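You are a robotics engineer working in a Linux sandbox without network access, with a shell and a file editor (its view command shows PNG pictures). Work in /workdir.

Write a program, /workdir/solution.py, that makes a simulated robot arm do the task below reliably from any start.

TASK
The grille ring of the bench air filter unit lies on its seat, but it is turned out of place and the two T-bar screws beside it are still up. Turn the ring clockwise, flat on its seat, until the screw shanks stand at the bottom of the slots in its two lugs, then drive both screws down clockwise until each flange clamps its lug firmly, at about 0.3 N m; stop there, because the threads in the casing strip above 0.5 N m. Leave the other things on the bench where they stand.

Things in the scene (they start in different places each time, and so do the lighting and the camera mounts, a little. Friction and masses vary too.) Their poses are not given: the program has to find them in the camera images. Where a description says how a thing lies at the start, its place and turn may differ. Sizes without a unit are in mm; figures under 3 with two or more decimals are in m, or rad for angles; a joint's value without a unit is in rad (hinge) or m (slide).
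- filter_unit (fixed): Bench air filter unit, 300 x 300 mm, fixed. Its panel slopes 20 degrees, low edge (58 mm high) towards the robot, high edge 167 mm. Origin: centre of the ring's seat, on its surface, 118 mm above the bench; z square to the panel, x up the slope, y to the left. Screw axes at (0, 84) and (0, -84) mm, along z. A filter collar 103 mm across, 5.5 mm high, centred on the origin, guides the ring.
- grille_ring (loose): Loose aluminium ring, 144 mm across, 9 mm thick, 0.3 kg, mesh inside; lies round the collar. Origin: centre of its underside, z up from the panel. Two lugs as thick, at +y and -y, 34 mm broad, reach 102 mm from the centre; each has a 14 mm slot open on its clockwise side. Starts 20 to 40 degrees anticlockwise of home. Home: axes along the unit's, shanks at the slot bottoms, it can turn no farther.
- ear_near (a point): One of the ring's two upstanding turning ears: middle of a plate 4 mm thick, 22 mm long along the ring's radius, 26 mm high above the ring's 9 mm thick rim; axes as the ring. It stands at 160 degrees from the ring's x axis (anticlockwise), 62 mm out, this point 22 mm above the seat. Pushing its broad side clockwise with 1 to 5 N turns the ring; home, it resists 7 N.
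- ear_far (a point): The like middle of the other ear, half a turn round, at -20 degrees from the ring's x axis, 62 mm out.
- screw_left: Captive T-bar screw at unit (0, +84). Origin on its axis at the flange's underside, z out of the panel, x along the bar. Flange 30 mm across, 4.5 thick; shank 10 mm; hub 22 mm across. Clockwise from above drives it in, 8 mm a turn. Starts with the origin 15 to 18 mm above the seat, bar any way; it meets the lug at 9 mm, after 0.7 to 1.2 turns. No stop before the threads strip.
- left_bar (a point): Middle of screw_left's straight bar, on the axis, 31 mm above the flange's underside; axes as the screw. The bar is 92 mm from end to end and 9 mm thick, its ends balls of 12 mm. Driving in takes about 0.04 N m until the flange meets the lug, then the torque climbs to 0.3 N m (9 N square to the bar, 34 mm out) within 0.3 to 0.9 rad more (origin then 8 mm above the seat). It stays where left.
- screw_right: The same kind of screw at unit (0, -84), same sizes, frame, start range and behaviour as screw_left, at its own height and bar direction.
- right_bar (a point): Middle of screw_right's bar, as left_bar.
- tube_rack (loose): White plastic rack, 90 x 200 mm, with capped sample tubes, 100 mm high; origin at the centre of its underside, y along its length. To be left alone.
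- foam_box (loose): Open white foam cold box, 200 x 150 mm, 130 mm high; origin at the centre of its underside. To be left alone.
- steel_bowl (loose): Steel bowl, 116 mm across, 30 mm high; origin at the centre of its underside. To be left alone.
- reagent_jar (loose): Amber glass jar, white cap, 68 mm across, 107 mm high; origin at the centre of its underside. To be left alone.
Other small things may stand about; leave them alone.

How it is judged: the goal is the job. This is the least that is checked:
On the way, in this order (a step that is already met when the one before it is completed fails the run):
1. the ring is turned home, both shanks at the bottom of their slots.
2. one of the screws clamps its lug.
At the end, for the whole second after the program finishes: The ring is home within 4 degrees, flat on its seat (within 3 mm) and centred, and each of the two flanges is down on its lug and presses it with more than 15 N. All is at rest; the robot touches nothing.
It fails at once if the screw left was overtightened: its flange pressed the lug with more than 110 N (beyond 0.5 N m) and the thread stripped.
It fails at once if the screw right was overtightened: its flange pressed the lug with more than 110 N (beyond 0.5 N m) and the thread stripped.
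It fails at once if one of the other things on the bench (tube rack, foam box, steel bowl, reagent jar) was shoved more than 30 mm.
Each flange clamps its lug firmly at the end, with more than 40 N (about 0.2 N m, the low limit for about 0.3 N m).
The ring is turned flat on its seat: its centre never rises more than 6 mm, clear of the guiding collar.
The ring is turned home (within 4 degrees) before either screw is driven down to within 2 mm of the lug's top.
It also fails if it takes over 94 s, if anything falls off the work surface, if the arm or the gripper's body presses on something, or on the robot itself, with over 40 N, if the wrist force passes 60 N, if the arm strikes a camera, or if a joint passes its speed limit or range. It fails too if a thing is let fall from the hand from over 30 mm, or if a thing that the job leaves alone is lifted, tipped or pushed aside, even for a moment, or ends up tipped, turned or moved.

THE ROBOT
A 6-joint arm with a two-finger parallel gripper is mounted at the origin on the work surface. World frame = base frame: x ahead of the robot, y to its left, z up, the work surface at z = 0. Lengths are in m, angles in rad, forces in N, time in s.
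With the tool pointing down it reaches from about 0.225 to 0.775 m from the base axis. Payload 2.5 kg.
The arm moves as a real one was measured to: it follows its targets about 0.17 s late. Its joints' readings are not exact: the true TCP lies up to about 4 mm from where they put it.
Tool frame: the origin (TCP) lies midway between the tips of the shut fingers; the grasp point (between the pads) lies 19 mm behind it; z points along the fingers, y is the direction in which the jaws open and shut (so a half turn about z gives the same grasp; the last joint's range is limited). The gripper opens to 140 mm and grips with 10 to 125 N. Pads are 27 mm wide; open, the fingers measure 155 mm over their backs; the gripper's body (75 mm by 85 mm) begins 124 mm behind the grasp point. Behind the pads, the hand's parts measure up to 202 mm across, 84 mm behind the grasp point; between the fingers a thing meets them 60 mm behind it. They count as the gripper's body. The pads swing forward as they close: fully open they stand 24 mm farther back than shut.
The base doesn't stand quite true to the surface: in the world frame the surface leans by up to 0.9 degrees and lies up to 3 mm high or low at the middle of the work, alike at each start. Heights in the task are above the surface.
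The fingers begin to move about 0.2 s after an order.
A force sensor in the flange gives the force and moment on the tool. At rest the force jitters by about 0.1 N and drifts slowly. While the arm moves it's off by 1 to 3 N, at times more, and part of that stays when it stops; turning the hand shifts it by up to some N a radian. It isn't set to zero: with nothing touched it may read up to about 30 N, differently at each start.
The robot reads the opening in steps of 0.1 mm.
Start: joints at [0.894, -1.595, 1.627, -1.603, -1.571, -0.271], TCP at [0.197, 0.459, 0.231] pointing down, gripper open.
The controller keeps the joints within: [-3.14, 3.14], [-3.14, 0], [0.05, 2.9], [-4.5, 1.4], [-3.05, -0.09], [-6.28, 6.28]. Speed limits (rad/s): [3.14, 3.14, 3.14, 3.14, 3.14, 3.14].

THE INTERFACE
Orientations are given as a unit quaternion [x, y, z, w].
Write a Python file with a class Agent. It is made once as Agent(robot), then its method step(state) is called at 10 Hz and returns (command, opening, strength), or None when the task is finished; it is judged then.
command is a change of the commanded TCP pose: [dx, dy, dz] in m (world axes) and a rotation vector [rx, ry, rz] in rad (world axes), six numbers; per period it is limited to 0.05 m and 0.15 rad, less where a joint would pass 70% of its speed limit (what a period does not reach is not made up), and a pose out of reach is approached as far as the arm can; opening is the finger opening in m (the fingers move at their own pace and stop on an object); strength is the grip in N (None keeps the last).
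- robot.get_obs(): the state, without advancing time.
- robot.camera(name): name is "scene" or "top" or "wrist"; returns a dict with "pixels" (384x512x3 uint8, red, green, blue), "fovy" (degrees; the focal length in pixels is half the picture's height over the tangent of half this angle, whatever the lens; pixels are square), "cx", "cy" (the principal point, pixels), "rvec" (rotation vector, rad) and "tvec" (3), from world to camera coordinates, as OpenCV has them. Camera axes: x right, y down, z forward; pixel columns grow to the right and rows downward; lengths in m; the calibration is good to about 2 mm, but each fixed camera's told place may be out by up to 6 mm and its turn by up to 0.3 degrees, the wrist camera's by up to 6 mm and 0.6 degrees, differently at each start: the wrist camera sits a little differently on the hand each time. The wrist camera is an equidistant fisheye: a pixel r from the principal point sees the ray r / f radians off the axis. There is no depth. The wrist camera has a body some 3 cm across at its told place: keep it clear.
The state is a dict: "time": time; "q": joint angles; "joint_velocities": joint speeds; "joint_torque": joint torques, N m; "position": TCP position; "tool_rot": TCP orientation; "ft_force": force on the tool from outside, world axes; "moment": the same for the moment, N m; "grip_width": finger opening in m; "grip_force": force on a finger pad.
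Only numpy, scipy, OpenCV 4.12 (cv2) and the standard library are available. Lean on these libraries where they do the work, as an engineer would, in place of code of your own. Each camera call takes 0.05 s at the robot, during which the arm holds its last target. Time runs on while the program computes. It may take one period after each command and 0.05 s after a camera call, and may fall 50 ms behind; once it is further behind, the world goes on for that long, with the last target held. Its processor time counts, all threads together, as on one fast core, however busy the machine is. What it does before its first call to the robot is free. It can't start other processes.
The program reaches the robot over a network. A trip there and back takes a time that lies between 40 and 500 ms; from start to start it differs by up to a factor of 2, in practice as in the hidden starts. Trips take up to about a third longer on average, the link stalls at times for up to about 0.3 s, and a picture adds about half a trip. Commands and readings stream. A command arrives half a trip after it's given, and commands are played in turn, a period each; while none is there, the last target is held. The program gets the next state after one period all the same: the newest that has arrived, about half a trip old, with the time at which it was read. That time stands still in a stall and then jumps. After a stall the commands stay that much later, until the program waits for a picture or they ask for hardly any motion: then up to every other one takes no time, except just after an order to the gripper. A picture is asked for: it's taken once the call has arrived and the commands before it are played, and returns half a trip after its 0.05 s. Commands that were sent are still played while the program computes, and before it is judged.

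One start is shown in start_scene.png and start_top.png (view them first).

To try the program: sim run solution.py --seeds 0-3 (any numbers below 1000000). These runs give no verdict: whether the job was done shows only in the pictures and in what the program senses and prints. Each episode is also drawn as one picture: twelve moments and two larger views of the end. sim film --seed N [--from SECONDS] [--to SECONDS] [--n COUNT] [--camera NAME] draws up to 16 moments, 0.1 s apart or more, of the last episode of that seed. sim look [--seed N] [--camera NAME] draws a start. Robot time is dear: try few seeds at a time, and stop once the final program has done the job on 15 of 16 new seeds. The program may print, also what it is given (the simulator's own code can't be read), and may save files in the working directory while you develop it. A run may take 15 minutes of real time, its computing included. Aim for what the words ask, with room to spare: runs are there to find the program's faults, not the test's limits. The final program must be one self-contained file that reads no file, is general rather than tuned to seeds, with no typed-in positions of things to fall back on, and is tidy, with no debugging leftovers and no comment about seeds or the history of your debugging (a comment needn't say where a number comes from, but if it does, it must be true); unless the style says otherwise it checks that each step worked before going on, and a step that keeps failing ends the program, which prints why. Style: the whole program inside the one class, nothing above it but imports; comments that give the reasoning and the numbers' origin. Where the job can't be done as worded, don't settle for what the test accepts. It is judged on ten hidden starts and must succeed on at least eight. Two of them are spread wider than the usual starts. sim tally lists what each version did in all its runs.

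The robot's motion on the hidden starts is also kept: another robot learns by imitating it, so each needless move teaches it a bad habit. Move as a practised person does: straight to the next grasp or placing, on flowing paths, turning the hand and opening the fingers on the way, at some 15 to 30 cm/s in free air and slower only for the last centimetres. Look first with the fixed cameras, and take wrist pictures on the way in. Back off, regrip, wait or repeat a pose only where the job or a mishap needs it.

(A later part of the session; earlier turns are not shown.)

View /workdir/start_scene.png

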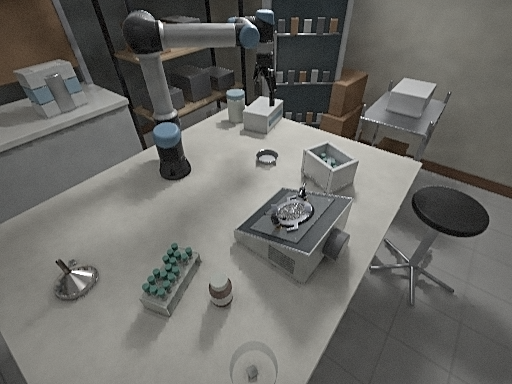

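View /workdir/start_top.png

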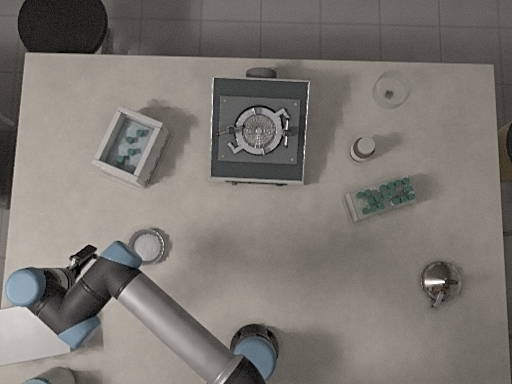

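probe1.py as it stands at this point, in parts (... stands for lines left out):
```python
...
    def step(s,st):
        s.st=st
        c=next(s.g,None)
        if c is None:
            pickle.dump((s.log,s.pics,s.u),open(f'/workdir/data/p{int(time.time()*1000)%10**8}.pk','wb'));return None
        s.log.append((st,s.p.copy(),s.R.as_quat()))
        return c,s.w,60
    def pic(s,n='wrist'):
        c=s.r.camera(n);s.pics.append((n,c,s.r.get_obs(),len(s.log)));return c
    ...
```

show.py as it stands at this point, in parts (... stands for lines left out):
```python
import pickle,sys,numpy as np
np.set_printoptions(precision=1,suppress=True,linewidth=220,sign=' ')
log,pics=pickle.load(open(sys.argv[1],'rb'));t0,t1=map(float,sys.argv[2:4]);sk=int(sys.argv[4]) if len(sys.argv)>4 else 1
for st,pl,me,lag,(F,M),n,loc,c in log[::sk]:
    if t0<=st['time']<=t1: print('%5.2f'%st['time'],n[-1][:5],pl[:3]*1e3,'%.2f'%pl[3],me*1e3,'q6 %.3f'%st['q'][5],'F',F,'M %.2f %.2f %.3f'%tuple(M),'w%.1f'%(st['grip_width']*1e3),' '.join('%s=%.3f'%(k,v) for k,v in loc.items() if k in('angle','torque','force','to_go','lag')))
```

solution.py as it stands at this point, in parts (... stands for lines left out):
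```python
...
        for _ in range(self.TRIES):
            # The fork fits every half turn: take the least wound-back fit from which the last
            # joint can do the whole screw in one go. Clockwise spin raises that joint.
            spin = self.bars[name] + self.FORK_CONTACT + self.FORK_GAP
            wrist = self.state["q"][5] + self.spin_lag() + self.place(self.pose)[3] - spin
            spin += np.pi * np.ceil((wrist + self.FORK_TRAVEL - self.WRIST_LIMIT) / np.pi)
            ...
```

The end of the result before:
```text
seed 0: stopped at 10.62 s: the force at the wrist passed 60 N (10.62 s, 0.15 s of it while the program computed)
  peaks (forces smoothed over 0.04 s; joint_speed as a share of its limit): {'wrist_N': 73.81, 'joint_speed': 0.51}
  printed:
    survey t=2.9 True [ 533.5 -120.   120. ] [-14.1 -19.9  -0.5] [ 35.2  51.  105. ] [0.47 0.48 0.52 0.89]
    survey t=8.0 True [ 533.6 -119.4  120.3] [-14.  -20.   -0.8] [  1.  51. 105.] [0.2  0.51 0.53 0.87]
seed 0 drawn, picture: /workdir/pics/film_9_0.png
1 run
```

```bash
cd /workdir; sim film --seed 0 --from 7.6 --to 10.6 --n 12 --camera wrist
```

View /workdir/pics/film_9_0.png

```text
picture: /workdir/pics/part_0_0.png
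```

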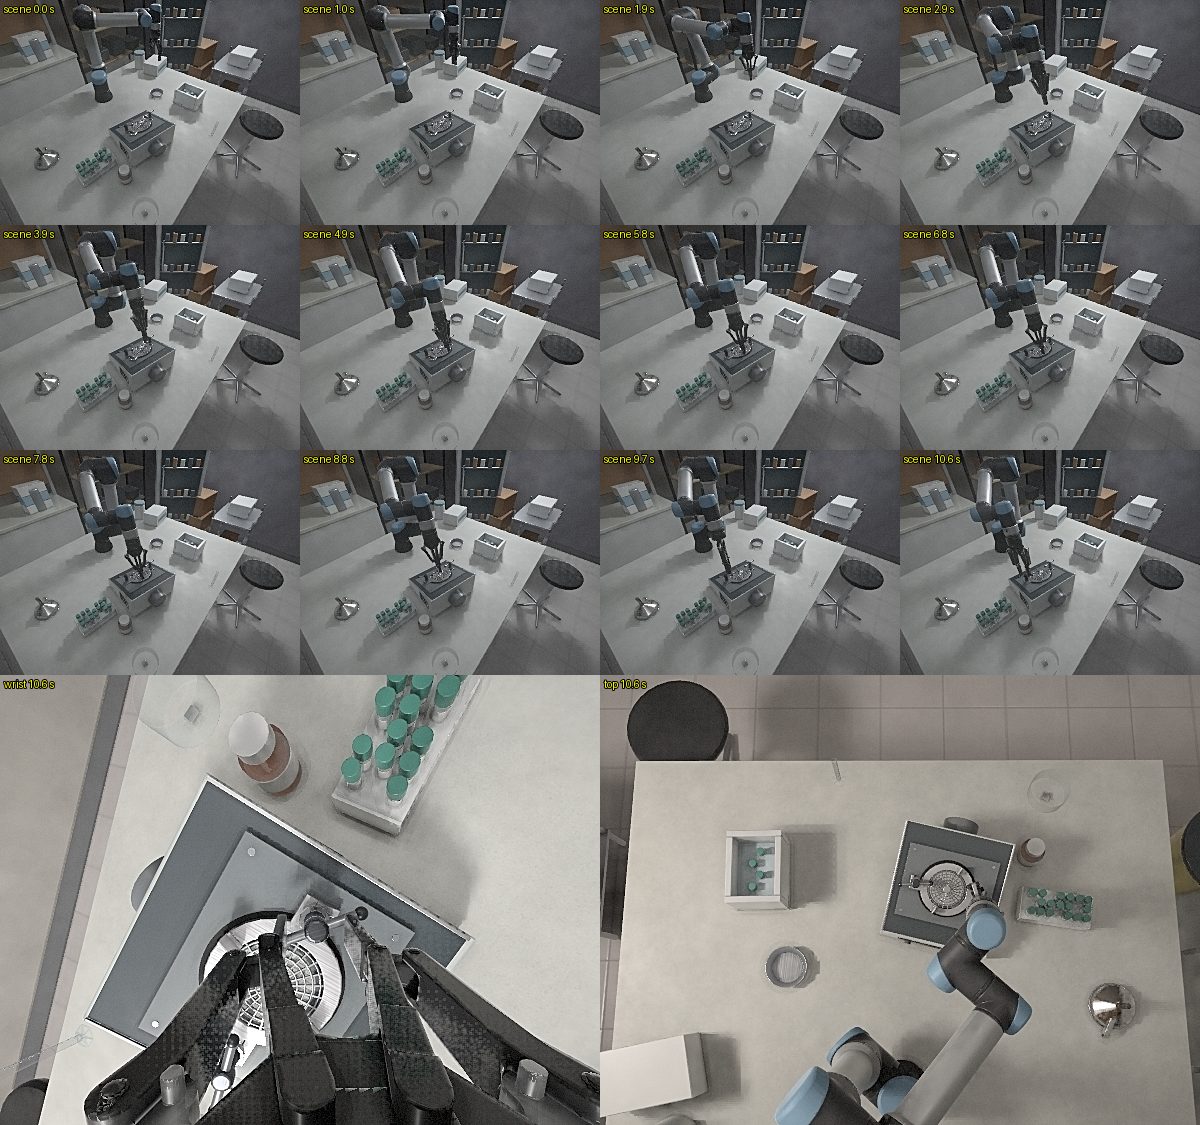

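```bash
cd /workdir; sed -i 's/self.bars\[name\] + self.FORK_CONTACT/self.bars[name] - self.FORK_CONTACT/' solution.py
python3 - <<'E'
s=open('wrap.txt').read()
s=s.replace("s._sv=[]","s._fn=None")
s=s.replace("""        if c is None:
            fn='/workdir/data/r%d_%d.pk'%(_t.time(),abs(s._log[0][0]['ft_force'][0])*1000)
            _pk.dump((s._log,s._pics),open(fn,'wb')); print(fn,'mount',(s.mount*1e3).round(1)); return None
""","""        if s._fn is None:
            s._fn='/workdir/data/r%d_%d.pk'%(_t.time()%1e6,abs(st['ft_force'][0])*1000); print(s._fn,'mount',(s.mount*1e3).round(1)); s._f=open(s._fn,'wb')
        while s._pics: _pk.dump(('p',s._pics.pop(0)),s._f)
        if c is None: s._f.close(); return None
""")
s=s.replace("c[0]))\n","c[0]))\n        _pk.dump(('l',s._log[-1]),s._f); s._f.flush()\n")
open('wrap.txt','w').write(s)
open('ld.py','w').write('''import pickle
def load(f):
    f=open(f,'rb');L=[];P=[]
    while True:
        try:k,v=pickle.load(f)
        except EOFError:return L,P
        (L if k=='l' else P).append(v)
''')
s=open('show.py').read().replace("log,pics=pickle.load(open(sys.argv[1],'rb'))","from ld import load\nlog,pics=load(sys.argv[1])");open('show.py','w').write(s)
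E
cat solution.py wrap.txt > dev.py; sim run dev.py --seeds 0; python3 show.py $(ls -t data/r*|head -1) 2 100
```

```text
seed 0: ran (33.87 s, 0.15 s of it while the program computed)
  peaks (forces smoothed over 0.04 s; joint_speed as a share of its limit): {'wrist_N': 12.63, 'joint_speed': 0.55}
  printed:
    /workdir/data/r223578_3235.pk mount [ 0.9  5.7 -2.1  1.6  1.1 -9.3]
    survey t=2.9 True [ 533.5 -120.   120. ] [-14.1 -19.9  -0.5] [ 35.2  51.  105. ] [0.47 0.48 0.52 0.89]
    survey t=8.0 True [ 533.6 -119.4  120.3] [-14.  -20.   -0.8] [  1.  51. 105.] [0.2  0.51 0.53 0.87]
    The right screw clamps at 0.31 N m after 0.90 turns.
    The left screw clamps at 0.30 N m after 1.05 turns.
    Done: the ring is home and both screws are clamped.
seed 0 drawn, picture: /workdir/pics/film_10_0.png
1 run
 2.07 play [-80.1 155.8 164. ] 2.84 [-143.   216.7  184.2] q6 -2.243 F [ 5.7 -0.9 10.7] M 0.13 0.52 0.060 w0.0 
 2.17 play [-60.5 137.2 157.7] 2.92 [-123.5  198.2  177.8] q6 -2.389 F [ 7.  -0.6 10.1] M 0.09 0.57 0.063 w0.0 
 2.27 play [-40.9 118.7 151.4] 3.00 [-103.9  179.7  171.6] q6 -2.533 F [ 6.9 -0.1  8.7] M 0.10 0.61 0.063 w0.0 
 2.37 play [-21.3 100.1 145.1] 3.08 [-84.3 161.1 165.3] q6 -2.674 F [ 7.3 -0.8 10.3] M 0.07 0.63 0.064 w0.0 
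 2.47 play [ -1.7  81.6 138.9] 3.17 [-64.7 142.6 159.1] q6 -2.812 F [ 6.5  0.4  9.6] M 0.02 0.67 0.070 w0.0 
 2.57 play [  17.9   63.   132.6] 3.25 [-45.1 124.  152.8] q6 -2.946 F [ 5.8 -0.1  9.2] M -0.03 0.68 0.073 w0.0 
 2.67 play [  33.6   48.2  127.5] 3.32 [-25.6 105.5 146.6] q6 -3.077 F [ 6.9  0.4  9.9] M -0.08 0.74 0.083 w0.0 
 2.77 play [  45.3   37.1  123.8] 3.37 [ -6.   86.9 140.3] q6 -3.204 F [  6.4   2.2  11. ] M -0.12 0.77 0.067 w0.0 
 2.87 play [  56.    31.7  117.4] 3.42 [  18.8   70.   130.6] q6 -3.323 F [ 6.2 -1.   9.4] M -0.09 0.74 0.079 w0.0 
 3.20 play [  57.2   29.5  116.2] 3.47 [  49.6   38.9  120.3] q6 -3.518 F [ 6.7 -0.4  9.6] M -0.20 0.79 0.081 w0.0 
 3.30 come_ [  54.5   31.1  111.8] 3.51 [  51.7   36.7  119.6] q6 -3.542 F [ 7.   0.8  9.8] M -0.34 0.85 0.066 w0.0 
 3.40 come_ [  54.5   31.1  103. ] 3.51 [  54.6   33.2  118. ] q6 -3.593 F [ 6.9  0.2  8.9] M -0.29 0.82 0.101 w0.0 
 3.50 come_ [ 54.5  31.1  89.8] 3.51 [  55.7   31.1  115.9] q6 -3.642 F [ 6.2  1.   9.3] M -0.28 0.78 0.088 w0.0 
 3.60 come_ [ 54.5  31.1  76.6] 3.51 [  55.2   31.   111.5] q6 -3.674 F [ 7.2  0.4  9.6] M -0.33 0.81 0.076 w0.0 
 3.70 come_ [ 54.5  31.1  63.4] 3.51 [  54.9   31.   103.5] q6 -3.686 F [ 6.3  0.2  8.7] M -0.36 0.78 0.081 w0.0 
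 3.80 come_ [ 54.5  31.1  48.2] 3.51 [ 54.8  31.   92.1] q6 -3.688 F [ 6.  -0.3  8.8] M -0.34 0.78 0.068 w0.0 
 3.90 come_ [ 54.5  31.1  35.4] 3.51 [ 54.7  31.   79.5] q6 -3.688 F [ 6.3 -0.2 10.1] M -0.35 0.77 0.074 w0.0 
 4.00 come_ [ 54.5  31.1  27. ] 3.51 [ 54.8  31.   66. ] q6 -3.687 F [ 7.1  1.3  8.7] M -0.37 0.79 0.076 w0.0 
 4.10 come_ [ 54.5  31.1  23. ] 3.51 [ 54.7  31.   52. ] q6 -3.686 F [ 6.2 -0.4  9.5] M -0.34 0.79 0.058 w0.0 
 4.20 come_ [ 54.5  31.1  19. ] 3.51 [ 54.6  31.   39.5] q6 -3.684 F [ 5.7 -0.   9.1] M -0.36 0.79 0.069 w0.0 
 4.30 come_ [ 54.5  31.1  17. ] 3.51 [ 54.4  31.1  30.5] q6 -3.683 F [  5.9   0.1  10.1] M -0.37 0.78 0.078 w0.0 
 4.40 push_ [ 55.1  30.   17. ] 3.49 [ 54.5  31.1  24.7] q6 -3.682 F [ 7.1  0.5  9.3] M -0.36 0.80 0.078 w0.0 force=0.000 to_go=0.715
 4.50 push_ [ 56.3  27.7  17. ] 3.45 [ 54.5  31.1  20.6] q6 -3.682 F [ 5.8  0.   9.2] M -0.33 0.78 0.075 w0.0 force=-0.465 to_go=0.695
 4.60 push_ [ 57.8  24.3  17. ] 3.39 [ 54.5  30.8  18.2] q6 -3.677 F [ 6.   0.6  9.4] M -0.35 0.79 0.077 w0.0 force=0.113 to_go=0.655
 4.70 push_ [ 59.2  20.8  17. ] 3.33 [ 55.1  29.8  17.4] q6 -3.661 F [ 6.5  0.6  8.8] M -0.37 0.81 0.076 w0.0 force=0.107 to_go=0.595
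 4.80 push_ [ 60.3  17.2  17. ] 3.27 [ 56.1  27.8  17.1] q6 -3.628 F [ 6.8  0.8  9.9] M -0.35 0.82 0.081 w0.0 force=0.272 to_go=0.535
 4.90 push_ [ 61.2  13.6  17. ] 3.21 [ 57.4  25.1  17. ] q6 -3.583 F [ 7.1  2.2  8.2] M -0.87 1.10 0.106 w-0.0 force=1.687 to_go=0.475
 5.00 push_ [ 61.9   9.9  17. ] 3.15 [ 58.8  21.9  17. ] q6 -3.532 F [ 6.6  2.3  8.7] M -0.94 0.87 0.061 w-0.0 force=1.785 to_go=0.415
 5.10 push_ [ 62.4   6.1  17. ] 3.09 [ 60.   18.4  17. ] q6 -3.480 F [ 7.7  2.6  8.9] M -0.94 0.84 0.068 w-0.0 force=2.092 to_go=0.355
 5.20 push_ [ 62.7   2.4  17. ] 3.03 [ 61.   14.8  17. ] q6 -3.427 F [ 7.   1.8  9.2] M -0.90 0.82 0.050 w-0.0 force=1.349 to_go=0.295
 5.30 push_ [62.7 -1.3 17. ] 2.97 [ 61.7  11.1  17. ] q6 -3.374 F [ 6.2  3.   9.8] M -0.91 0.81 0.062 w-0.0 force=2.543 to_go=0.235
 5.40 push_ [62.6 -3.8 17. ] 2.93 [ 62.3   7.4  17.1] q6 -3.321 F [ 7.5  2.9  9.6] M -0.85 0.80 0.039 w-0.0 force=2.353 to_go=0.177
 5.50 push_ [62.5 -5.6 17. ] 2.90 [ 62.6   3.7  17.1] q6 -3.269 F [ 7.2  1.9  9.3] M -0.84 0.77 0.061 w-0.0 force=1.381 to_go=0.136
 5.60 push_ [62.3 -6.9 17. ] 2.88 [ 62.8   0.2  17.1] q6 -3.220 F [ 7.1  2.2  8.5] M -0.82 0.78 0.050 w-0.0 force=1.730 to_go=0.107
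 5.70 push_ [62.2 -7.8 17. ] 2.87 [62.7 -2.6 17.1] q6 -3.182 F [ 6.7  2.   9. ] M -0.77 0.78 0.057 w-0.0 force=1.462 to_go=0.087
 5.80 push_ [62.2 -8.4 17. ] 2.86 [62.7 -4.6 17.1] q6 -3.154 F [ 7.1  2.6  9.1] M -0.77 0.78 0.073 w-0.0 force=2.067 to_go=0.073
 5.90 push_ [62.1 -8.8 17. ] 2.85 [62.5 -6.1 17.1] q6 -3.133 F [ 6.4  1.8  8.7] M -0.76 0.78 0.057 w-0.0 force=1.342 to_go=0.063
 6.00 push_ [62.1 -9.1 17. ] 2.84 [62.4 -7.1 17.1] q6 -3.119 F [ 6.3  3.   8.9] M -0.76 0.79 0.067 w-0.0 force=2.537 to_go=0.056
 6.10 push_ [62.  -9.4 17. ] 2.84 [62.4 -7.8 17.1] q6 -3.109 F [ 7.3  3.2  9. ] M -0.76 0.81 0.070 w-0.0 force=2.699 to_go=0.051
 6.20 push_ [62.  -9.7 17. ] 2.83 [62.3 -8.3 17.1] q6 -3.101 F [ 6.7  2.7  9.1] M -0.74 0.79 0.052 w-0.0 force=2.214 to_go=0.046
 6.30 push_ [ 61.9 -10.1  17. ] 2.83 [62.2 -8.7 17.1] q6 -3.096 F [ 7.   2.3  9.3] M -0.75 0.78 0.057 w-0.0 force=1.786 to_go=0.041
 6.40 push_ [ 61.9 -10.4  17. ] 2.82 [62.2 -9.  17.1] q6 -3.091 F [ 6.8  2.3  9.4] M -0.75 0.79 0.063 w-0.0 force=1.849 to_go=0.036
 6.50 push_ [ 61.8 -10.7  17. ] 2.82 [62.1 -9.3 17.1] q6 -3.087 F [ 6.9  2.6  9. ] M -0.74 0.78 0.043 w-0.0 force=2.150 to_go=0.031
 6.60 push_ [ 61.8 -11.   17. ] 2.81 [62.1 -9.6 17.1] q6 -3.083 F [ 6.7  2.3  8.9] M -0.74 0.80 0.050 w-0.0 force=1.754 to_go=0.026
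 6.70 push_ [ 61.7 -11.3  17. ] 2.81 [62.1 -9.9 17.1] q6 -3.078 F [ 6.8  2.9  9. ] M -0.75 0.78 0.072 w-0.0 force=2.400 to_go=0.021
 6.80 push_ [ 61.6 -11.6  17. ] 2.80 [ 62.  -10.3  17.1] q6 -3.074 F [ 7.4  2.5  8.8] M -0.73 0.79 0.063 w-0.0 force=2.005 to_go=0.016
 6.90 push_ [ 61.6 -11.9  17. ] 2.80 [ 61.9 -10.6  17.1] q6 -3.069 F [ 7.2  2.2  8.2] M -0.72 0.79 0.055 w-0.0 force=1.684 to_go=0.011
 7.00 push_ [ 61.5 -12.2  17. ] 2.79 [ 61.9 -10.9  17.1] q6 -3.065 F [ 7.7  2.7  8.9] M -0.70 0.79 0.058 w-0.0 force=2.248 to_go=0.006
 7.10 push_ [ 61.5 -12.5  17. ] 2.79 [ 61.8 -11.2  17.1] q6 -3.061 F [ 7.6  2.7  8.8] M -0.73 0.80 0.060 w-0.0 force=2.162 to_go=0.001
 7.20 push_ [ 61.4 -12.8  17. ] 2.78 [ 61.8 -11.5  17.1] q6 -3.056 F [ 7.5  2.9  9.1] M -0.73 0.79 0.042 w-0.0 force=2.356 to_go=-0.004
 7.30 push_ [ 61.3 -13.1  17. ] 2.78 [ 61.7 -11.8  17.1] q6 -3.052 F [ 6.9  2.5  9.4] M -0.73 0.78 0.054 w-0.0 force=1.988 to_go=-0.009
 7.40 push_ [ 61.3 -13.4  17. ] 2.77 [ 61.7 -12.1  17.1] q6 -3.048 F [ 6.6  2.2  9.1] M -0.74 0.75 0.049 w-0.0 force=1.743 to_go=-0.014
 7.50 push_ [ 61.2 -13.7  17. ] 2.77 [ 61.7 -12.3  17.1] q6 -3.043 F [  5.6   3.5  10.2] M -1.15 0.52 0.037 w-0.0 force=3.040 to_go=-0.019
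 7.60 push_ [ 61.1 -14.1  17. ] 2.76 [ 61.7 -12.5  17.1] q6 -3.039 F [  5.2   4.9  11.1] M -1.48 0.30 0.034 w-0.0 force=4.393 to_go=-0.024
 7.70 push_ [ 61.1 -14.4  17. ] 2.76 [ 61.7 -12.7  17.1] q6 -3.035 F [  4.9   6.   11.5] M -1.85 0.15 0.017 w-0.0 force=5.525 to_go=-0.029
 7.80 play [ 61.7 -11.3  17. ] 2.81 [ 61.8 -12.9  17.2] q6 -3.030 F [  4.5   7.6  11.8] M -2.15 0.02 0.016 w-0.0 
 7.90 play [ 61.7 -11.3  21.6] 2.81 [ 61.8 -13.1  17.2] q6 -3.026 F [  4.3   8.2  11.7] M -2.48 -0.11 -0.012 w-0.0 
 8.00 play [ 61.7 -12.2  30.2] 2.81 [ 61.8 -13.6  16.7] q6 -3.033 F [  4.5   4.   10.6] M -1.25 -0.02 0.032 w-0.0 
 8.32 play [ 61.7 -12.3  44. ] 2.81 [ 61.7 -12.2  20.7] q6 -3.063 F [ 7.  -0.6  9.3] M 0.14 0.81 0.063 w-0.0 
 8.42 play [ 57.6 -17.1  57.7] 2.85 [ 61.5 -12.2  22.8] q6 -3.065 F [ 7.2 -0.9 10.2] M 0.15 0.85 0.089 w-0.0 
 8.52 play [ 49.4 -26.7  66.9] 2.94 [ 61.5 -12.2  30.1] q6 -3.066 F [ 7.4 -0.7 10.7] M 0.13 0.83 0.079 w-0.0 
 8.62 play [ 37.  -41.1  71.5] 3.08 [ 60.8 -13.4  41.6] q6 -3.082 F [ 6.1 -1.6 10.8] M 0.06 0.79 0.067 w-0.0 
 8.72 play [ 24.7 -55.4  71.5] 3.22 [ 57.3 -17.8  53.8] q6 -3.137 F [ 5.6  0.1  9.1] M 0.00 0.79 0.072 w-0.0 
 8.82 play [ 12.3 -69.7  71.5] 3.35 [ 50.  -26.6  63.3] q6 -3.244 F [  7.5   0.9  10.3] M -0.08 0.81 0.086 w-0.0 
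 8.92 come_ [  4.1 -79.2  66.9] 3.45 [ 39.5 -39.   68.8] q6 -3.393 F [ 6.6 -0.1  8.2] M -0.08 0.82 0.076 w5.9 
 9.02 come_ [  0.  -84.   55.7] 3.49 [ 27.6 -52.7  70.7] q6 -3.561 F [ 6.7  0.   9.1] M -0.16 0.84 0.093 w30.7 
 9.12 come_ [  0.  -84.   42.6] 3.49 [ 16.4 -65.7  70.3] q6 -3.722 F [ 6.8 -0.7  8.3] M -0.21 0.88 0.075 w47.9 
 9.22 come_ [ -0. -84.  34.] 3.49 [  7.9 -75.6  65.9] q6 -3.844 F [ 7.4 -0.8  9.2] M -0.25 0.88 0.063 w48.0 
 9.32 come_ [ -0. -84.  30.] 3.49 [  3.  -81.2  56.8] q6 -3.912 F [ 6.6  0.4  9.1] M -0.31 0.86 0.067 w48.0 
 9.42 come_ [  0. -84.  26.] 3.49 [  1.  -83.2  46. ] q6 -3.935 F [ 6.6 -0.3  9.3] M -0.31 0.82 0.078 w48.0 
 9.52 come_ [  0. -84.  24.] 3.49 [  0.2 -83.7  37.4] q6 -3.941 F [  6.6   0.2  10.1] M -0.34 0.79 0.084 w48.0 
 9.62 drive [  0. -84.  24.] 3.45 [  0.1 -83.9  31.7] q6 -3.942 F [ 5.6 -0.1  9.3] M -0.34 0.76 0.070 w48.0 lag=-0.001 angle=0.001 torque=0.000
 9.72 drive [  0. -84.  24.] 3.37 [ -0.  -84.   27.6] q6 -3.942 F [ 6.8 -0.2  9.7] M -0.33 0.79 0.055 w48.0 lag=0.040 angle=0.000 torque=0.007
 9.82 drive [  0. -84.  24.] 3.25 [ -0.1 -84.   25.3] q6 -3.932 F [ 5.8  0.2  9.6] M -0.33 0.77 0.069 w48.0 lag=0.111 angle=0.009 torque=-0.005
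 9.92 drive [  0. -84.  24.] 3.11 [ -0.  -84.   24.4] q6 -3.895 F [ 6.1  0.3  8.7] M -0.27 0.79 0.066 w48.0 lag=0.194 angle=0.046 torque=-0.001
10.02 drive [  0. -84.  24.] 3.00 [ -0.  -84.   24.1] q6 -3.822 F [ 7.6  0.6  9.5] M -0.26 0.84 0.070 w48.0 lag=0.266 angle=0.119 torque=-0.003
10.12 drive [  0. -84.  24.] 2.89 [ -0. -84.  24.] q6 -3.715 F [  5.6   0.4  10.2] M -0.22 0.83 0.074 w48.0 lag=0.264 angle=0.226 torque=-0.007
10.22 drive [  0. -84.  24.] 2.83 [  0.1 -84.   24. ] q6 -3.593 F [ 6.  -1.   9.5] M 0.08 0.38 0.020 w48.0 lag=0.254 angle=0.348 torque=0.047
10.32 drive [  0. -84.  24.] 2.73 [  0.2 -84.1  24.1] q6 -3.478 F [ 5.  -1.3 10.2] M 0.04 0.28 0.023 w48.0 lag=0.199 angle=0.462 torque=0.044
10.42 drive [  0. -84.  24.] 2.61 [  0.2 -84.   24. ] q6 -3.378 F [ 5.2 -0.4  9.8] M 0.05 0.28 0.022 w48.0 lag=0.198 angle=0.563 torque=0.047
10.52 drive [  0. -84.  24.] 2.52 [  0.2 -84.1  24.1] q6 -3.293 F [ 5.4 -0.8 10.5] M 0.10 0.28 0.028 w48.0 lag=0.229 angle=0.648 torque=0.041
10.62 drive [  0. -84.  24.] 2.43 [  0.2 -84.1  24.1] q6 -3.196 F [ 4.7 -1.1 10.2] M 0.17 0.25 0.028 w48.0 lag=0.225 angle=0.745 torque=0.041
10.72 drive [  0. -84.  24.] 2.31 [  0.2 -84.1  24.1] q6 -3.094 F [ 4.6 -1.1  8.8] M 0.24 0.23 0.036 w48.0 lag=0.218 angle=0.847 torque=0.033
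10.82 drive [  0. -84.  24.] 2.23 [  0.1 -84.1  24.1] q6 -2.995 F [ 4.9 -2.  10.2] M 0.32 0.18 0.024 w48.0 lag=0.231 angle=0.945 torque=0.046
10.92 drive [  0. -84.  24.] 2.13 [  0.1 -84.1  24. ] q6 -2.895 F [ 4.9 -1.  11.2] M 0.34 0.17 0.026 w48.0 lag=0.215 angle=1.046 torque=0.044
11.02 drive [  0. -84.  24.] 2.05 [  0.1 -84.2  24. ] q6 -2.795 F [ 4.8 -1.5 10.7] M 0.42 0.12 0.010 w48.0 lag=0.217 angle=1.146 torque=0.061
11.12 drive [  0. -84.  24.] 1.93 [  0.1 -84.2  24. ] q6 -2.700 F [ 5.  -3.1 10.8] M 0.47 0.08 0.040 w48.0 lag=0.203 angle=1.241 torque=0.020
11.22 drive [  0. -84.  24.] 1.83 [  0.1 -84.2  24. ] q6 -2.606 F [ 6.5 -3.1 11.5] M 0.51 0.05 0.029 w48.0 lag=0.230 angle=1.335 torque=0.036
11.32 drive [  0. -84.  24.] 1.76 [  0.  -84.2  24. ] q6 -2.510 F [ 4.8 -2.6 10.7] M 0.53 0.03 0.012 w48.0 lag=0.231 angle=1.431 torque=0.056
11.42 drive [  0. -84.  24.] 1.65 [  0.  -84.1  24. ] q6 -2.405 F [ 4.6 -2.5 11.6] M 0.51 0.07 0.024 w48.0 lag=0.199 angle=1.536 torque=0.052
11.52 drive [  0. -84.  24.] 1.52 [ -0.  -84.1  24. ] q6 -2.310 F [ 5.7 -2.1 11. ] M 0.51 0.10 0.043 w48.0 lag=0.214 angle=1.631 torque=0.027
11.62 drive [  0. -84.  24.] 1.45 [ -0.  -84.1  24. ] q6 -2.220 F [ 5.6 -2.5 10.5] M 0.52 0.15 0.030 w48.0 lag=0.246 angle=1.721 torque=0.037
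11.72 drive [  0. -84.  24.] 1.33 [ -0.  -84.   23.9] q6 -2.115 F [ 5.7 -1.4 11. ] M 0.45 0.21 0.031 w48.0 lag=0.221 angle=1.826 torque=0.020
11.82 drive [  0. -84.  24.] 1.24 [ -0.  -84.   23.9] q6 -2.010 F [ 6.1 -2.1 11.3] M 0.44 0.26 0.025 w48.0 lag=0.234 angle=1.931 torque=0.042
11.92 drive [  0. -84.  24.] 1.14 [ -0.  -83.9  23.9] q6 -1.910 F [ 7.2 -0.6 11. ] M 0.41 0.36 0.015 w48.0 lag=0.220 angle=2.031 torque=0.041
12.02 drive [  0. -84.  24.] 1.03 [ -0.  -83.9  23.9] q6 -1.808 F [ 5.8 -1.9 12.1] M 0.38 0.35 0.017 w48.0 lag=0.219 angle=2.133 torque=0.038
12.12 drive [  0. -84.  24.] 0.96 [  0.  -83.8  23.9] q6 -1.711 F [ 7.4 -1.4 11.2] M 0.37 0.43 0.010 w48.0 lag=0.228 angle=2.230 torque=0.061
12.22 drive [  0. -84.  24.] 0.86 [  0.  -83.8  23.9] q6 -1.611 F [ 6.9 -2.1 10.8] M 0.37 0.42 0.017 w48.0 lag=0.197 angle=2.330 torque=0.056
12.32 drive [  0. -84.  24.] 0.78 [  0.1 -83.8  24. ] q6 -1.516 F [ 7.6 -2.4 11.4] M 0.37 0.37 0.006 w48.0 lag=0.209 angle=2.425 torque=0.068
12.42 drive [  0. -84.  24.] 0.68 [  0.1 -83.8  24. ] q6 -1.427 F [ 6.4 -3.5 11.3] M 0.37 0.33 0.010 w48.0 lag=0.201 angle=2.513 torque=0.064
12.52 drive [  0. -84.  24.] 0.59 [  0.1 -83.8  24. ] q6 -1.335 F [ 7.3 -2.9 11.6] M 0.36 0.30 0.011 w48.0 lag=0.201 angle=2.606 torque=0.059
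12.62 drive [  0. -84.  24.] 0.51 [  0.1 -83.8  24. ] q6 -1.246 F [ 6.6 -2.5 10.4] M 0.35 0.25 -0.011 w48.0 lag=0.211 angle=2.695 torque=0.073
12.72 drive [  0. -84.  24.] 0.41 [  0.1 -83.9  24. ] q6 -1.153 F [ 6.1 -2.6 11.4] M 0.33 0.22 -0.008 w48.0 lag=0.191 angle=2.787 torque=0.065
12.82 drive [  0. -84.  24.] 0.30 [  0.1 -83.9  24. ] q6 -1.063 F [ 6.1 -2.4 11.3] M 0.30 0.19 0.008 w48.0 lag=0.203 angle=2.878 torque=0.043
12.92 drive [  0. -84.  24.] 0.21 [  0.1 -83.9  24. ] q6 -0.976 F [ 5.7 -1.8 11.1] M 0.27 0.12 0.009 w48.0 lag=0.232 angle=2.964 torque=0.041
13.02 drive [  0. -84.  24.] 0.10 [  0.1 -83.9  24. ] q6 -0.878 F [ 6.6 -1.5 11.6] M 0.21 0.13 0.008 w48.0 lag=0.222 angle=3.063 torque=0.037
13.12 drive [  0. -84.  24.] 0.02 [  0.2 -83.9  24. ] q6 -0.775 F [ 5.6 -2.8 10.3] M 0.20 0.09 -0.007 w48.0 lag=0.223 angle=3.165 torque=0.049
13.22 drive [  0. -84.  24.] -0.10 [  0.2 -83.9  24. ] q6 -0.677 F [ 5.8 -2.  10.6] M 0.12 0.08 0.004 w48.0 lag=0.213 angle=3.264 torque=0.038
13.32 drive [  0. -84.  24.] -0.17 [  0.2 -84.   24. ] q6 -0.580 F [ 5.7 -1.6 10.4] M 0.07 0.05 -0.022 w48.0 lag=0.227 angle=3.361 torque=0.056
13.42 drive [  0. -84.  24.] -0.28 [  0.2 -84.   24. ] q6 -0.482 F [ 5.3 -3.  10.3] M 0.03 0.02 -0.016 w48.0 lag=0.206 angle=3.459 torque=0.046
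13.52 drive [  0. -84.  24.] -0.38 [  0.2 -84.   24. ] q6 -0.385 F [ 4.9 -3.   9.9] M -0.05 0.03 -0.011 w48.0 lag=0.218 angle=3.556 torque=0.042
< truncated lines 123-201 >
...y [  0.   80.2  72. ] 3.86 [  0.   67.8  72. ] q6 -3.508 F [ 6.   0.9  9.1] M -0.30 0.79 0.064 w48.0 
21.52 play [  0.   82.7  72. ] 4.00 [  0.   71.6  72. ] q6 -3.642 F [ 6.8 -0.2  9.7] M -0.37 0.76 0.074 w48.0 
21.62 play [  0.  84.  72.] 4.15 [  0.   75.4  72. ] q6 -3.776 F [ 6.2  0.6  9.6] M -0.46 0.73 0.073 w48.0 
21.72 play [  0.  84.  72.] 4.29 [  0.  79.  72.] q6 -3.911 F [ 5.8  0.   9.5] M -0.55 0.66 0.066 w48.0 
21.82 come_ [  0.   84.   67.3] 4.39 [-0.  81.7 72. ] q6 -4.048 F [ 4.4  0.2  9.7] M -0.60 0.57 0.074 w48.0 
21.92 come_ [  0.  84.  56.] 4.43 [-0.  83.2 72. ] q6 -4.188 F [ 5.   0.5  8.1] M -0.68 0.50 0.073 w48.0 
22.02 come_ [  0.   84.   42.7] 4.43 [  0.1  83.8  71. ] q6 -4.318 F [ 4.8  0.4  9.5] M -0.71 0.40 0.059 w48.0 
22.12 come_ [  0.  84.  34.] 4.43 [  0.2  83.9  66.4] q6 -4.417 F [ 4.8 -0.   9. ] M -0.71 0.34 0.042 w48.0 
22.22 come_ [  0.  84.  30.] 4.43 [  0.3  84.   57.2] q6 -4.474 F [ 4.5  0.5  8.7] M -0.74 0.29 0.050 w48.0 
22.32 come_ [  0.  84.  26.] 4.43 [  0.1  84.   46.2] q6 -4.495 F [ 3.6  0.3  9. ] M -0.72 0.27 0.049 w48.0 
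22.42 come_ [  0.  84.  24.] 4.43 [-0.1 84.  37.5] q6 -4.502 F [ 4.4  0.8  9.7] M -0.74 0.27 0.050 w48.0 
22.52 drive [  0.  84.  24.] 4.39 [-0.  84.  31.7] q6 -4.504 F [ 3.6  0.9  9. ] M -0.75 0.26 0.053 w48.0 lag=-0.001 angle=0.001 torque=0.000
22.62 drive [  0.  84.  24.] 4.31 [-0.1 84.  27.6] q6 -4.505 F [ 5.1  0.8  9.1] M -0.75 0.26 0.070 w48.0 lag=0.040 angle=0.000 torque=-0.008
22.72 drive [  0.  84.  24.] 4.19 [-0.1 84.  25.3] q6 -4.496 F [ 4.8  0.2  9.9] M -0.73 0.28 0.051 w48.0 lag=0.111 angle=0.009 torque=0.007
22.82 drive [  0.  84.  24.] 4.05 [-0.  84.  24.4] q6 -4.459 F [ 3.4  0.9  9.6] M -0.74 0.30 0.056 w48.0 lag=0.194 angle=0.046 torque=0.001
22.92 drive [  0.  84.  24.] 3.95 [-0.  84.  24.1] q6 -4.387 F [ 4.9  0.5  8.5] M -0.72 0.37 0.052 w48.0 lag=0.266 angle=0.119 torque=0.004
23.02 drive [  0.  84.  24.] 3.84 [-0. 84. 24.] q6 -4.279 F [ 5.2  1.3  8.6] M -0.70 0.44 0.059 w48.0 lag=0.256 angle=0.226 torque=-0.003
23.12 drive [  0.  84.  24.] 3.75 [-0.1 83.9 24. ] q6 -4.159 F [ 6.9  1.8  8.9] M -0.81 1.03 0.030 w48.0 lag=0.252 angle=0.346 torque=0.025
23.22 drive [  0.  84.  24.] 3.64 [-0.2 83.9 23.9] q6 -4.048 F [ 7.1  1.1  8.7] M -0.62 1.15 0.029 w48.0 lag=0.228 angle=0.458 torque=0.025
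23.32 drive [  0.  84.  24.] 3.54 [-0.2 83.8 23.9] q6 -3.941 F [  7.1   0.5  10. ] M -0.50 1.24 0.020 w48.0 lag=0.232 angle=0.565 torque=0.034
23.42 drive [  0.  84.  24.] 3.44 [-0.3 83.8 23.8] q6 -3.840 F [ 7.3  0.8  9.7] M -0.45 1.29 0.019 w48.0 lag=0.228 angle=0.666 torque=0.034
23.52 drive [  0.  84.  24.] 3.31 [-0.3 83.9 23.8] q6 -3.736 F [ 7.7  1.3  9.9] M -0.41 1.33 0.042 w48.0 lag=0.226 angle=0.769 torque=0.011
23.62 drive [  0.  84.  24.] 3.21 [-0.3 83.9 23.8] q6 -3.635 F [  8.4   0.3  10.6] M -0.37 1.37 0.044 w48.0 lag=0.255 angle=0.870 torque=0.008
23.72 drive [  0.  84.  24.] 3.11 [-0.3 83.9 23.8] q6 -3.528 F [ 8.3  0.4  9.6] M -0.30 1.39 0.032 w48.0 lag=0.251 angle=0.977 torque=0.020
23.82 drive [  0.  84.  24.] 3.00 [-0.4 84.  23.8] q6 -3.413 F [  7.5   0.2  10.9] M -0.27 1.40 0.026 w48.0 lag=0.230 angle=1.092 torque=0.025
23.92 drive [  0.  84.  24.] 2.89 [-0.4 84.  23.8] q6 -3.307 F [ 8.1 -0.  11. ] M -0.22 1.40 0.041 w48.0 lag=0.232 angle=1.199 torque=0.020
24.02 drive [  0.  84.  24.] 2.81 [-0.4 84.  23.8] q6 -3.204 F [  8.7   0.5  11.1] M -0.16 1.36 0.021 w48.0 lag=0.243 angle=1.301 torque=0.040
24.12 drive [  0.  84.  24.] 2.72 [-0.3 84.  23.8] q6 -3.098 F [  7.7   0.6  10.3] M -0.03 1.22 0.028 w48.0 lag=0.215 angle=1.408 torque=0.052
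24.22 drive [  0.  84.  24.] 2.62 [-0.3 84.  23.8] q6 -2.995 F [  6.7   0.2  10.3] M 0.08 1.03 0.036 w48.0 lag=0.205 angle=1.510 torque=0.057
24.32 drive [  0.  84.  24.] 2.53 [-0.2 84.  23.8] q6 -2.903 F [ 7.2 -1.4 10.3] M 0.21 0.91 0.034 w48.0 lag=0.210 angle=1.602 torque=0.055
24.42 drive [  0.  84.  24.] 2.44 [-0.1 83.9 23.9] q6 -2.810 F [ 6.6 -1.5 10.4] M 0.33 0.73 0.024 w48.0 lag=0.212 angle=1.695 torque=0.056
24.52 drive [  0.  84.  24.] 2.32 [-0.1 83.9 23.9] q6 -2.716 F [ 6.3 -2.1 10.6] M 0.43 0.57 0.042 w48.0 lag=0.209 angle=1.789 torque=0.038
24.62 drive [  0.  84.  24.] 2.24 [-0.1 83.8 23.9] q6 -2.622 F [ 6.1 -1.2 11.1] M 0.52 0.39 0.033 w48.0 lag=0.230 angle=1.883 torque=0.053
24.72 drive [  0.  84.  24.] 2.13 [-0.  83.8 23.9] q6 -2.524 F [ 6.2 -3.7 11.1] M 0.64 0.28 0.033 w48.0 lag=0.209 angle=1.981 torque=0.036
24.82 drive [  0.  84.  24.] 2.02 [-0.  83.8 23.9] q6 -2.425 F [ 5.9 -2.9 11.6] M 0.63 0.22 0.031 w48.0 lag=0.227 angle=2.081 torque=0.032
24.92 drive [  0.  84.  24.] 1.93 [-0.1 83.8 23.9] q6 -2.329 F [ 5.6 -2.4 11.3] M 0.67 0.15 0.033 w48.0 lag=0.235 angle=2.177 torque=0.033
25.02 drive [  0.  84.  24.] 1.84 [-0.1 83.8 23.9] q6 -2.224 F [ 4.9 -2.6 11.2] M 0.68 0.05 0.019 w48.0 lag=0.225 angle=2.281 torque=0.048
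25.12 drive [  0.  84.  24.] 1.72 [-0.1 83.8 23.9] q6 -2.121 F [ 5.  -2.7 11.3] M 0.68 0.00 0.024 w48.0 lag=0.210 angle=2.384 torque=0.035
25.22 drive [  0.  84.  24.] 1.64 [-0.1 83.8 23.9] q6 -2.025 F [ 4.6 -2.2 10.3] M 0.70 -0.06 0.020 w48.0 lag=0.231 angle=2.481 torque=0.046
25.32 drive [  0.  84.  24.] 1.53 [-0.1 83.8 23.9] q6 -1.927 F [ 5.1 -2.8 10.5] M 0.70 -0.14 0.026 w48.0 lag=0.217 angle=2.579 torque=0.039
25.42 drive [  0.  84.  24.] 1.42 [-0.1 83.7 23.9] q6 -1.825 F [ 5.5 -2.2 10.6] M 0.66 -0.23 0.036 w48.0 lag=0.222 angle=2.680 torque=0.028
25.52 drive [  0.  84.  24.] 1.36 [-0.1 83.7 23.9] q6 -1.729 F [ 4.3 -2.7 11. ] M 0.68 -0.33 0.005 w48.0 lag=0.239 angle=2.777 torque=0.059
25.62 drive [  0.  84.  24.] 1.26 [-0.1 83.7 23.9] q6 -1.625 F [ 4.3 -2.2 10.8] M 0.67 -0.40 0.012 w48.0 lag=0.196 angle=2.881 torque=0.051
25.72 drive [  0.  84.  24.] 1.12 [-0.1 83.7 23.9] q6 -1.527 F [ 4.6 -3.9  9.4] M 0.65 -0.45 0.023 w48.0 lag=0.200 angle=2.978 torque=0.032
25.82 drive [  0.  84.  24.] 1.04 [-0.1 83.8 23.9] q6 -1.441 F [ 3.7 -3.3 10.2] M 0.65 -0.52 0.018 w48.0 lag=0.245 angle=3.064 torque=0.034
25.92 drive [  0.  84.  24.] 0.95 [-0.1 83.7 23.9] q6 -1.340 F [ 4.4 -2.8 10.6] M 0.62 -0.60 0.007 w48.0 lag=0.227 angle=3.165 torque=0.041
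26.02 drive [  0.  84.  24.] 0.82 [-0.2 83.8 23.9] q6 -1.232 F [ 3.9 -3.1  9.6] M 0.61 -0.65 0.022 w48.0 lag=0.212 angle=3.273 torque=0.027
26.12 drive [  0.  84.  24.] 0.74 [-0.2 83.8 23.9] q6 -1.136 F [ 3.4 -2.2 10.2] M 0.57 -0.73 0.019 w48.0 lag=0.241 angle=3.369 torque=0.034
26.22 drive [  0.  84.  24.] 0.65 [-0.2 83.8 23.9] q6 -1.035 F [ 2.9 -4.  11. ] M 0.56 -0.81 0.002 w48.0 lag=0.228 angle=3.470 torque=0.043
26.32 drive [  0.  84.  24.] 0.53 [-0.2 83.8 23.8] q6 -0.928 F [ 2.7 -2.7 10.3] M 0.50 -0.89 0.003 w48.0 lag=0.212 angle=3.577 torque=0.039
26.42 drive [  0.  84.  24.] 0.44 [-0.3 83.8 23.8] q6 -0.832 F [ 2.9 -2.1 10.2] M 0.47 -0.92 0.002 w48.0 lag=0.226 angle=3.674 torque=0.043
26.52 drive [  0.  84.  24.] 0.33 [-0.3 83.8 23.8] q6 -0.734 F [ 3.3 -3.7 10.1] M 0.42 -0.96 0.013 w48.0 lag=0.221 angle=3.771 torque=0.029
26.62 drive [  0.  84.  24.] 0.25 [-0.3 83.9 23.8] q6 -0.633 F [ 2.2 -3.2 10.5] M 0.37 -1.03 -0.010 w48.0 lag=0.234 angle=3.872 torque=0.050
26.72 drive [  0.  84.  24.] 0.15 [-0.3 83.9 23.8] q6 -0.532 F [ 2.5 -2.6 10.5] M 0.31 -1.05 -0.002 w48.0 lag=0.209 angle=3.973 torque=0.046
26.82 drive [  0.  84.  24.] 0.04 [-0.3 83.9 23.8] q6 -0.433 F [ 2.1 -2.3  9.8] M 0.27 -1.07 -0.001 w48.0 lag=0.215 angle=4.073 torque=0.043
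26.92 drive [  0.  84.  24.] -0.06 [-0.4 83.9 23.8] q6 -0.340 F [ 2.3 -3.1 10.9] M 0.19 -1.08 0.003 w48.0 lag=0.226 angle=4.166 torque=0.037
26.92 drive [  0.  84.  24.] -0.06 [-0.4 83.9 23.8] q6 -0.340 F [ 2.3 -3.1 10.9] M 0.19 -1.08 0.003 w48.0 lag=0.325 angle=4.166 torque=0.036
26.92 drive [  0.  84.  24.] -0.06 [-0.4 83.9 23.8] q6 -0.340 F [ 2.3 -3.1 10.9] M 0.19 -1.08 0.003 w48.0 lag=0.326 angle=4.166 torque=0.036
27.22 drive [  0.  84.  24.] -0.10 [-0.4 84.  23.8] q6 -0.129 F [ 2.2 -2.9 10.6] M 0.12 -1.06 0.013 w48.0 lag=0.116 angle=4.376 torque=0.025
27.32 drive [  0.  84.  24.] -0.18 [-0.4 84.  23.8] q6 -0.087 F [ 2.4 -3.  11.4] M 0.07 -1.08 -0.002 w48.0 lag=0.114 angle=4.418 torque=0.039
27.42 drive [  0.  84.  24.] -0.30 [-0.4 84.  23.8] q6 -0.042 F [ 2.7 -2.7 10. ] M 0.07 -1.03 0.018 w48.0 lag=0.148 angle=4.463 torque=0.019
27.52 drive [  0.  84.  24.] -0.36 [-0.3 84.1 23.8] q6 -0.010 F [ 2.7 -3.3 10. ] M 0.03 -1.03 -0.021 w48.0 lag=0.237 angle=4.495 torque=0.058
27.62 drive [  0.  84.  24.] -0.42 [-0.3 84.1 23.8] q6 0.039 F [ 2.  -2.8 10.5] M -0.01 -0.99 -0.012 w48.0 lag=0.253 angle=4.544 torque=0.048
27.72 drive [  0.  84.  24.] -0.52 [-0.3 84.  23.8] q6 0.119 F [ 2.6 -2.3 11.4] M -0.11 -0.83 0.001 w48.0 lag=0.232 angle=4.624 torque=0.035
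27.82 drive [  0.  84.  24.] -0.62 [-0.2 84.  23.8] q6 0.207 F [ 3.1 -2.  11. ] M -0.22 -0.70 0.012 w48.0 lag=0.239 angle=4.712 torque=0.024
27.92 drive [  0.  84.  24.] -0.68 [-0.2 84.  23.8] q6 0.280 F [ 3.8 -1.2 11.2] M -0.30 -0.59 0.004 w48.0 lag=0.267 angle=4.785 torque=0.034
28.02 drive [  0.  84.  24.] -0.75 [-0.2 84.  23.9] q6 0.356 F [ 3.7 -1.7 11.3] M -0.41 -0.45 -0.001 w48.0 lag=0.253 angle=4.861 torque=0.039
28.12 drive [  0.  84.  24.] -0.83 [-0.1 83.9 23.9] q6 0.445 F [ 3.6 -0.8 10.7] M -0.51 -0.30 -0.007 w48.0 lag=0.234 angle=4.950 torque=0.046
28.22 drive [  0.  84.  24.] -0.89 [-0.1 83.9 23.9] q6 0.529 F [ 3.5 -0.1 11. ] M -0.61 -0.14 -0.024 w48.0 lag=0.231 angle=5.034 torque=0.065
28.32 drive [  0.  84.  24.] -1.00 [-0.1 83.8 23.9] q6 0.602 F [ 4.2 -0.3 11. ] M -0.69 -0.02 0.001 w48.0 lag=0.220 angle=5.108 torque=0.040
28.42 drive [  0.  84.  24.] -1.07 [-0.1 83.8 23.9] q6 0.677 F [  4.4   0.4  10.2] M -0.74 0.04 -0.003 w48.0 lag=0.247 angle=5.182 torque=0.044
28.52 drive [  0.  84.  24.] -1.13 [-0.1 83.8 23.9] q6 0.750 F [  5.6   1.   11.2] M -0.76 0.12 -0.006 w48.0 lag=0.245 angle=5.255 torque=0.048
28.62 drive [  0.  84.  24.] -1.22 [-0.1 83.8 23.9] q6 0.828 F [ 4.7 -0.4 11.5] M -0.74 0.17 0.001 w48.0 lag=0.234 angle=5.334 torque=0.042
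28.72 drive [  0.  84.  24.] -1.30 [-0.1 83.8 23.9] q6 0.911 F [ 4.7 -0.7 11.3] M -0.78 0.20 0.001 w48.0 lag=0.236 angle=5.416 torque=0.044
28.82 drive [  0.  84.  24.] -1.36 [-0.1 83.8 23.9] q6 0.986 F [  5.1   1.   11.7] M -0.82 0.24 -0.012 w48.0 lag=0.242 angle=5.491 torque=0.058
28.92 drive [  0.  84.  24.] -1.45 [-0.1 83.8 23.9] q6 1.062 F [  5.6   0.2  11.2] M -0.77 0.34 -0.000 w48.0 lag=0.225 angle=5.567 torque=0.047
29.02 drive [  0.  84.  24.] -1.53 [-0.1 83.8 23.9] q6 1.142 F [ 4.9 -0.7 10.3] M -0.79 0.37 -0.002 w48.0 lag=0.234 angle=5.647 torque=0.048
29.12 drive [  0.  84.  24.] -1.60 [-0.1 83.8 23.9] q6 1.215 F [ 5.7 -0.4 10.6] M -0.79 0.47 0.003 w48.0 lag=0.239 angle=5.721 torque=0.044
29.22 drive [  0.  84.  24.] -1.68 [-0.1 83.8 23.9] q6 1.290 F [  6.1   0.2  11.6] M -0.78 0.51 0.006 w48.0 lag=0.243 angle=5.795 torque=0.041
29.32 drive [  0.  84.  24.] -1.77 [-0.1 83.8 23.9] q6 1.369 F [  5.9   0.3  10. ] M -0.78 0.57 0.016 w48.0 lag=0.240 angle=5.875 torque=0.032
29.42 drive [  0.  84.  24.] -1.84 [-0.1 83.8 23.9] q6 1.448 F [ 6.2 -0.1 10.1] M -0.77 0.64 0.007 w48.0 lag=0.251 angle=5.954 torque=0.043
29.52 drive [  0.  84.  24.] -1.92 [-0.1 83.7 23.9] q6 1.527 F [ 5.1  1.5  9.9] M -0.78 0.71 0.011 w48.0 lag=0.240 angle=6.032 torque=0.040
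29.62 drive [  0.  84.  24.] -1.98 [-0.1 83.7 23.9] q6 1.608 F [  5.7   1.4  11.3] M -0.76 0.84 -0.006 w48.0 lag=0.240 angle=6.114 torque=0.058
29.72 drive [  0.  84.  24.] -2.07 [-0.1 83.7 23.9] q6 1.688 F [  6.8   0.7  11.3] M -0.73 1.06 0.006 w48.0 lag=0.222 angle=6.193 torque=0.047
29.82 drive [  0.  84.  24.] -2.12 [-0.2 83.6 23.9] q6 1.764 F [  6.7   1.4  10.6] M -0.68 1.33 -0.016 w48.0 lag=0.237 angle=6.269 torque=0.070
29.92 drive [  0.  84.  24.] -2.16 [-0.2 83.5 23.8] q6 1.837 F [  8.1   0.7  11.3] M -0.62 1.67 -0.042 w48.0 lag=0.214 angle=6.343 torque=0.098
30.02 drive [  0.  84.  24.] -2.20 [-0.3 83.4 23.8] q6 1.912 F [  9.9   0.4  11.6] M -0.61 2.10 -0.075 w48.0 lag=0.180 angle=6.418 torque=0.132
30.12 drive [  0.  84.  24.] -2.27 [-0.5 83.3 23.7] q6 1.984 F [ 11.3   0.4  10.3] M -0.60 2.52 -0.072 w48.0 lag=0.145 angle=6.490 torque=0.130
30.15 drive [  0.  84.  24.] -2.27 [-0.5 83.2 23.7] q6 2.004 F [ 11.7   0.5  10.2] M -0.59 2.61 -0.107 w48.0 lag=0.198 angle=6.510 torque=0.165
30.15 drive [  0.  84.  24.] -2.27 [-0.5 83.2 23.7] q6 2.004 F [ 11.7   0.5  10.2] M -0.59 2.61 -0.107 w48.0 lag=0.198 angle=6.510 torque=0.165
30.42 drive [  0.  84.  24.] -2.31 [-0.7 83.1 23.6] q6 2.137 F [13.4 -0.5 10.6] M -0.50 3.32 -0.156 w48.0 lag=0.066 angle=6.642 torque=0.217
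30.52 drive [  0.  84.  24.] -2.36 [-0.8 83.1 23.6] q6 2.178 F [13.7 -0.6 10.3] M -0.40 3.37 -0.161 w48.0 lag=0.064 angle=6.684 torque=0.223
30.62 drive [  0.  84.  24.] -2.36 [-0.8 83.1 23.5] q6 2.194 F [13.7 -0.3  9.9] M -0.34 3.35 -0.173 w48.0 lag=0.095 angle=6.700 torque=0.235
30.72 drive [  0.  84.  24.] -2.38 [-0.8 83.1 23.5] q6 2.211 F [ 14.    0.4  10. ] M -0.31 3.42 -0.170 w48.0 lag=0.081 angle=6.717 torque=0.232
30.82 drive [  0.  84.  24.] -2.40 [-0.8 83.  23.5] q6 2.243 F [14.1 -0.8 10. ] M -0.23 3.50 -0.186 w48.0 lag=0.069 angle=6.749 torque=0.249
30.92 drive [  0.  84.  24.] -2.40 [-0.9 83.  23.5] q6 2.272 F [14.7 -1.1 10.2] M -0.14 3.54 -0.204 w48.0 lag=0.052 angle=6.778 torque=0.267
31.02 drive [  0.  84.  24.] -2.43 [-0.9 83.  23.5] q6 2.291 F [14.3 -1.  10.6] M -0.08 3.54 -0.199 w48.0 lag=0.042 angle=6.797 torque=0.263
31.12 drive [  0.  84.  24.] -2.43 [-0.9 83.  23.5] q6 2.308 F [14.9 -1.3 11. ] M -0.05 3.60 -0.222 w48.0 lag=0.049 angle=6.814 torque=0.286
31.22 drive [  0.  84.  24.] -2.44 [-0.9 83.  23.5] q6 2.321 F [14.  -1.5 10.7] M 0.00 3.54 -0.216 w48.0 lag=0.036 angle=6.827 torque=0.280
31.32 drive [  0.  84.  24.] -2.45 [-0.9 83.  23.5] q6 2.335 F [14.1 -1.4 11. ] M 0.03 3.64 -0.222 w48.0 lag=0.032 angle=6.841 torque=0.286
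31.42 drive [  0.  84.  24.] -2.48 [-0.9 83.  23.5] q6 2.349 F [14.1 -1.6 11.1] M 0.10 3.56 -0.207 w48.0 lag=0.026 angle=6.855 torque=0.272
31.52 drive [  0.  84.  24.] -2.48 [-0.9 83.  23.5] q6 2.357 F [14.7 -1.4 10.5] M 0.11 3.62 -0.250 w48.0 lag=0.047 angle=6.863 torque=0.315
31.62 drive [  0.  84.  24.] -2.50 [-0.9 83.  23.5] q6 2.366 F [14.9 -1.8 10.4] M 0.14 3.61 -0.197 w48.0 lag=0.039 angle=6.872 torque=0.262
31.72 play [  0.   84.   27.3] -2.40 [-1.  83.  23.5] q6 2.380 F [14.7 -1.2 10.6] M 0.18 3.75 -0.267 w48.0 
31.82 play [  0.  84.  38.] -2.30 [-0.9 83.  23.5] q6 2.395 F [14.3 -2.  10.3] M 0.23 3.68 -0.219 w48.0 
31.92 play [-0.  84.  52.7] -2.30 [-1.  83.  23.5] q6 2.409 F [14.6 -1.8 10.7] M 0.28 3.69 -0.259 w48.0 
32.02 play [-0. 84. 68.] -2.30 [-1.  83.3 24.2] q6 2.396 F [  8.4   1.1  12. ] M -0.60 1.77 -0.029 w48.0 
32.12 play [-0. 84. 80.] -2.30 [-0.3 83.9 28.9] q6 2.332 F [  5.8   0.7  10.4] M -0.54 0.63 0.061 w48.0 
32.22 play [-0. 84. 88.] -2.30 [-0.1 84.  38.3] q6 2.271 F [  5.4   0.8  10.7] M -0.62 0.58 0.068 w48.0 
32.32 play [-0. 84. 92.] -2.30 [  0.1  84.   51.3] q6 2.245 F [  5.8   0.3  11.3] M -0.64 0.59 0.078 w48.0
```

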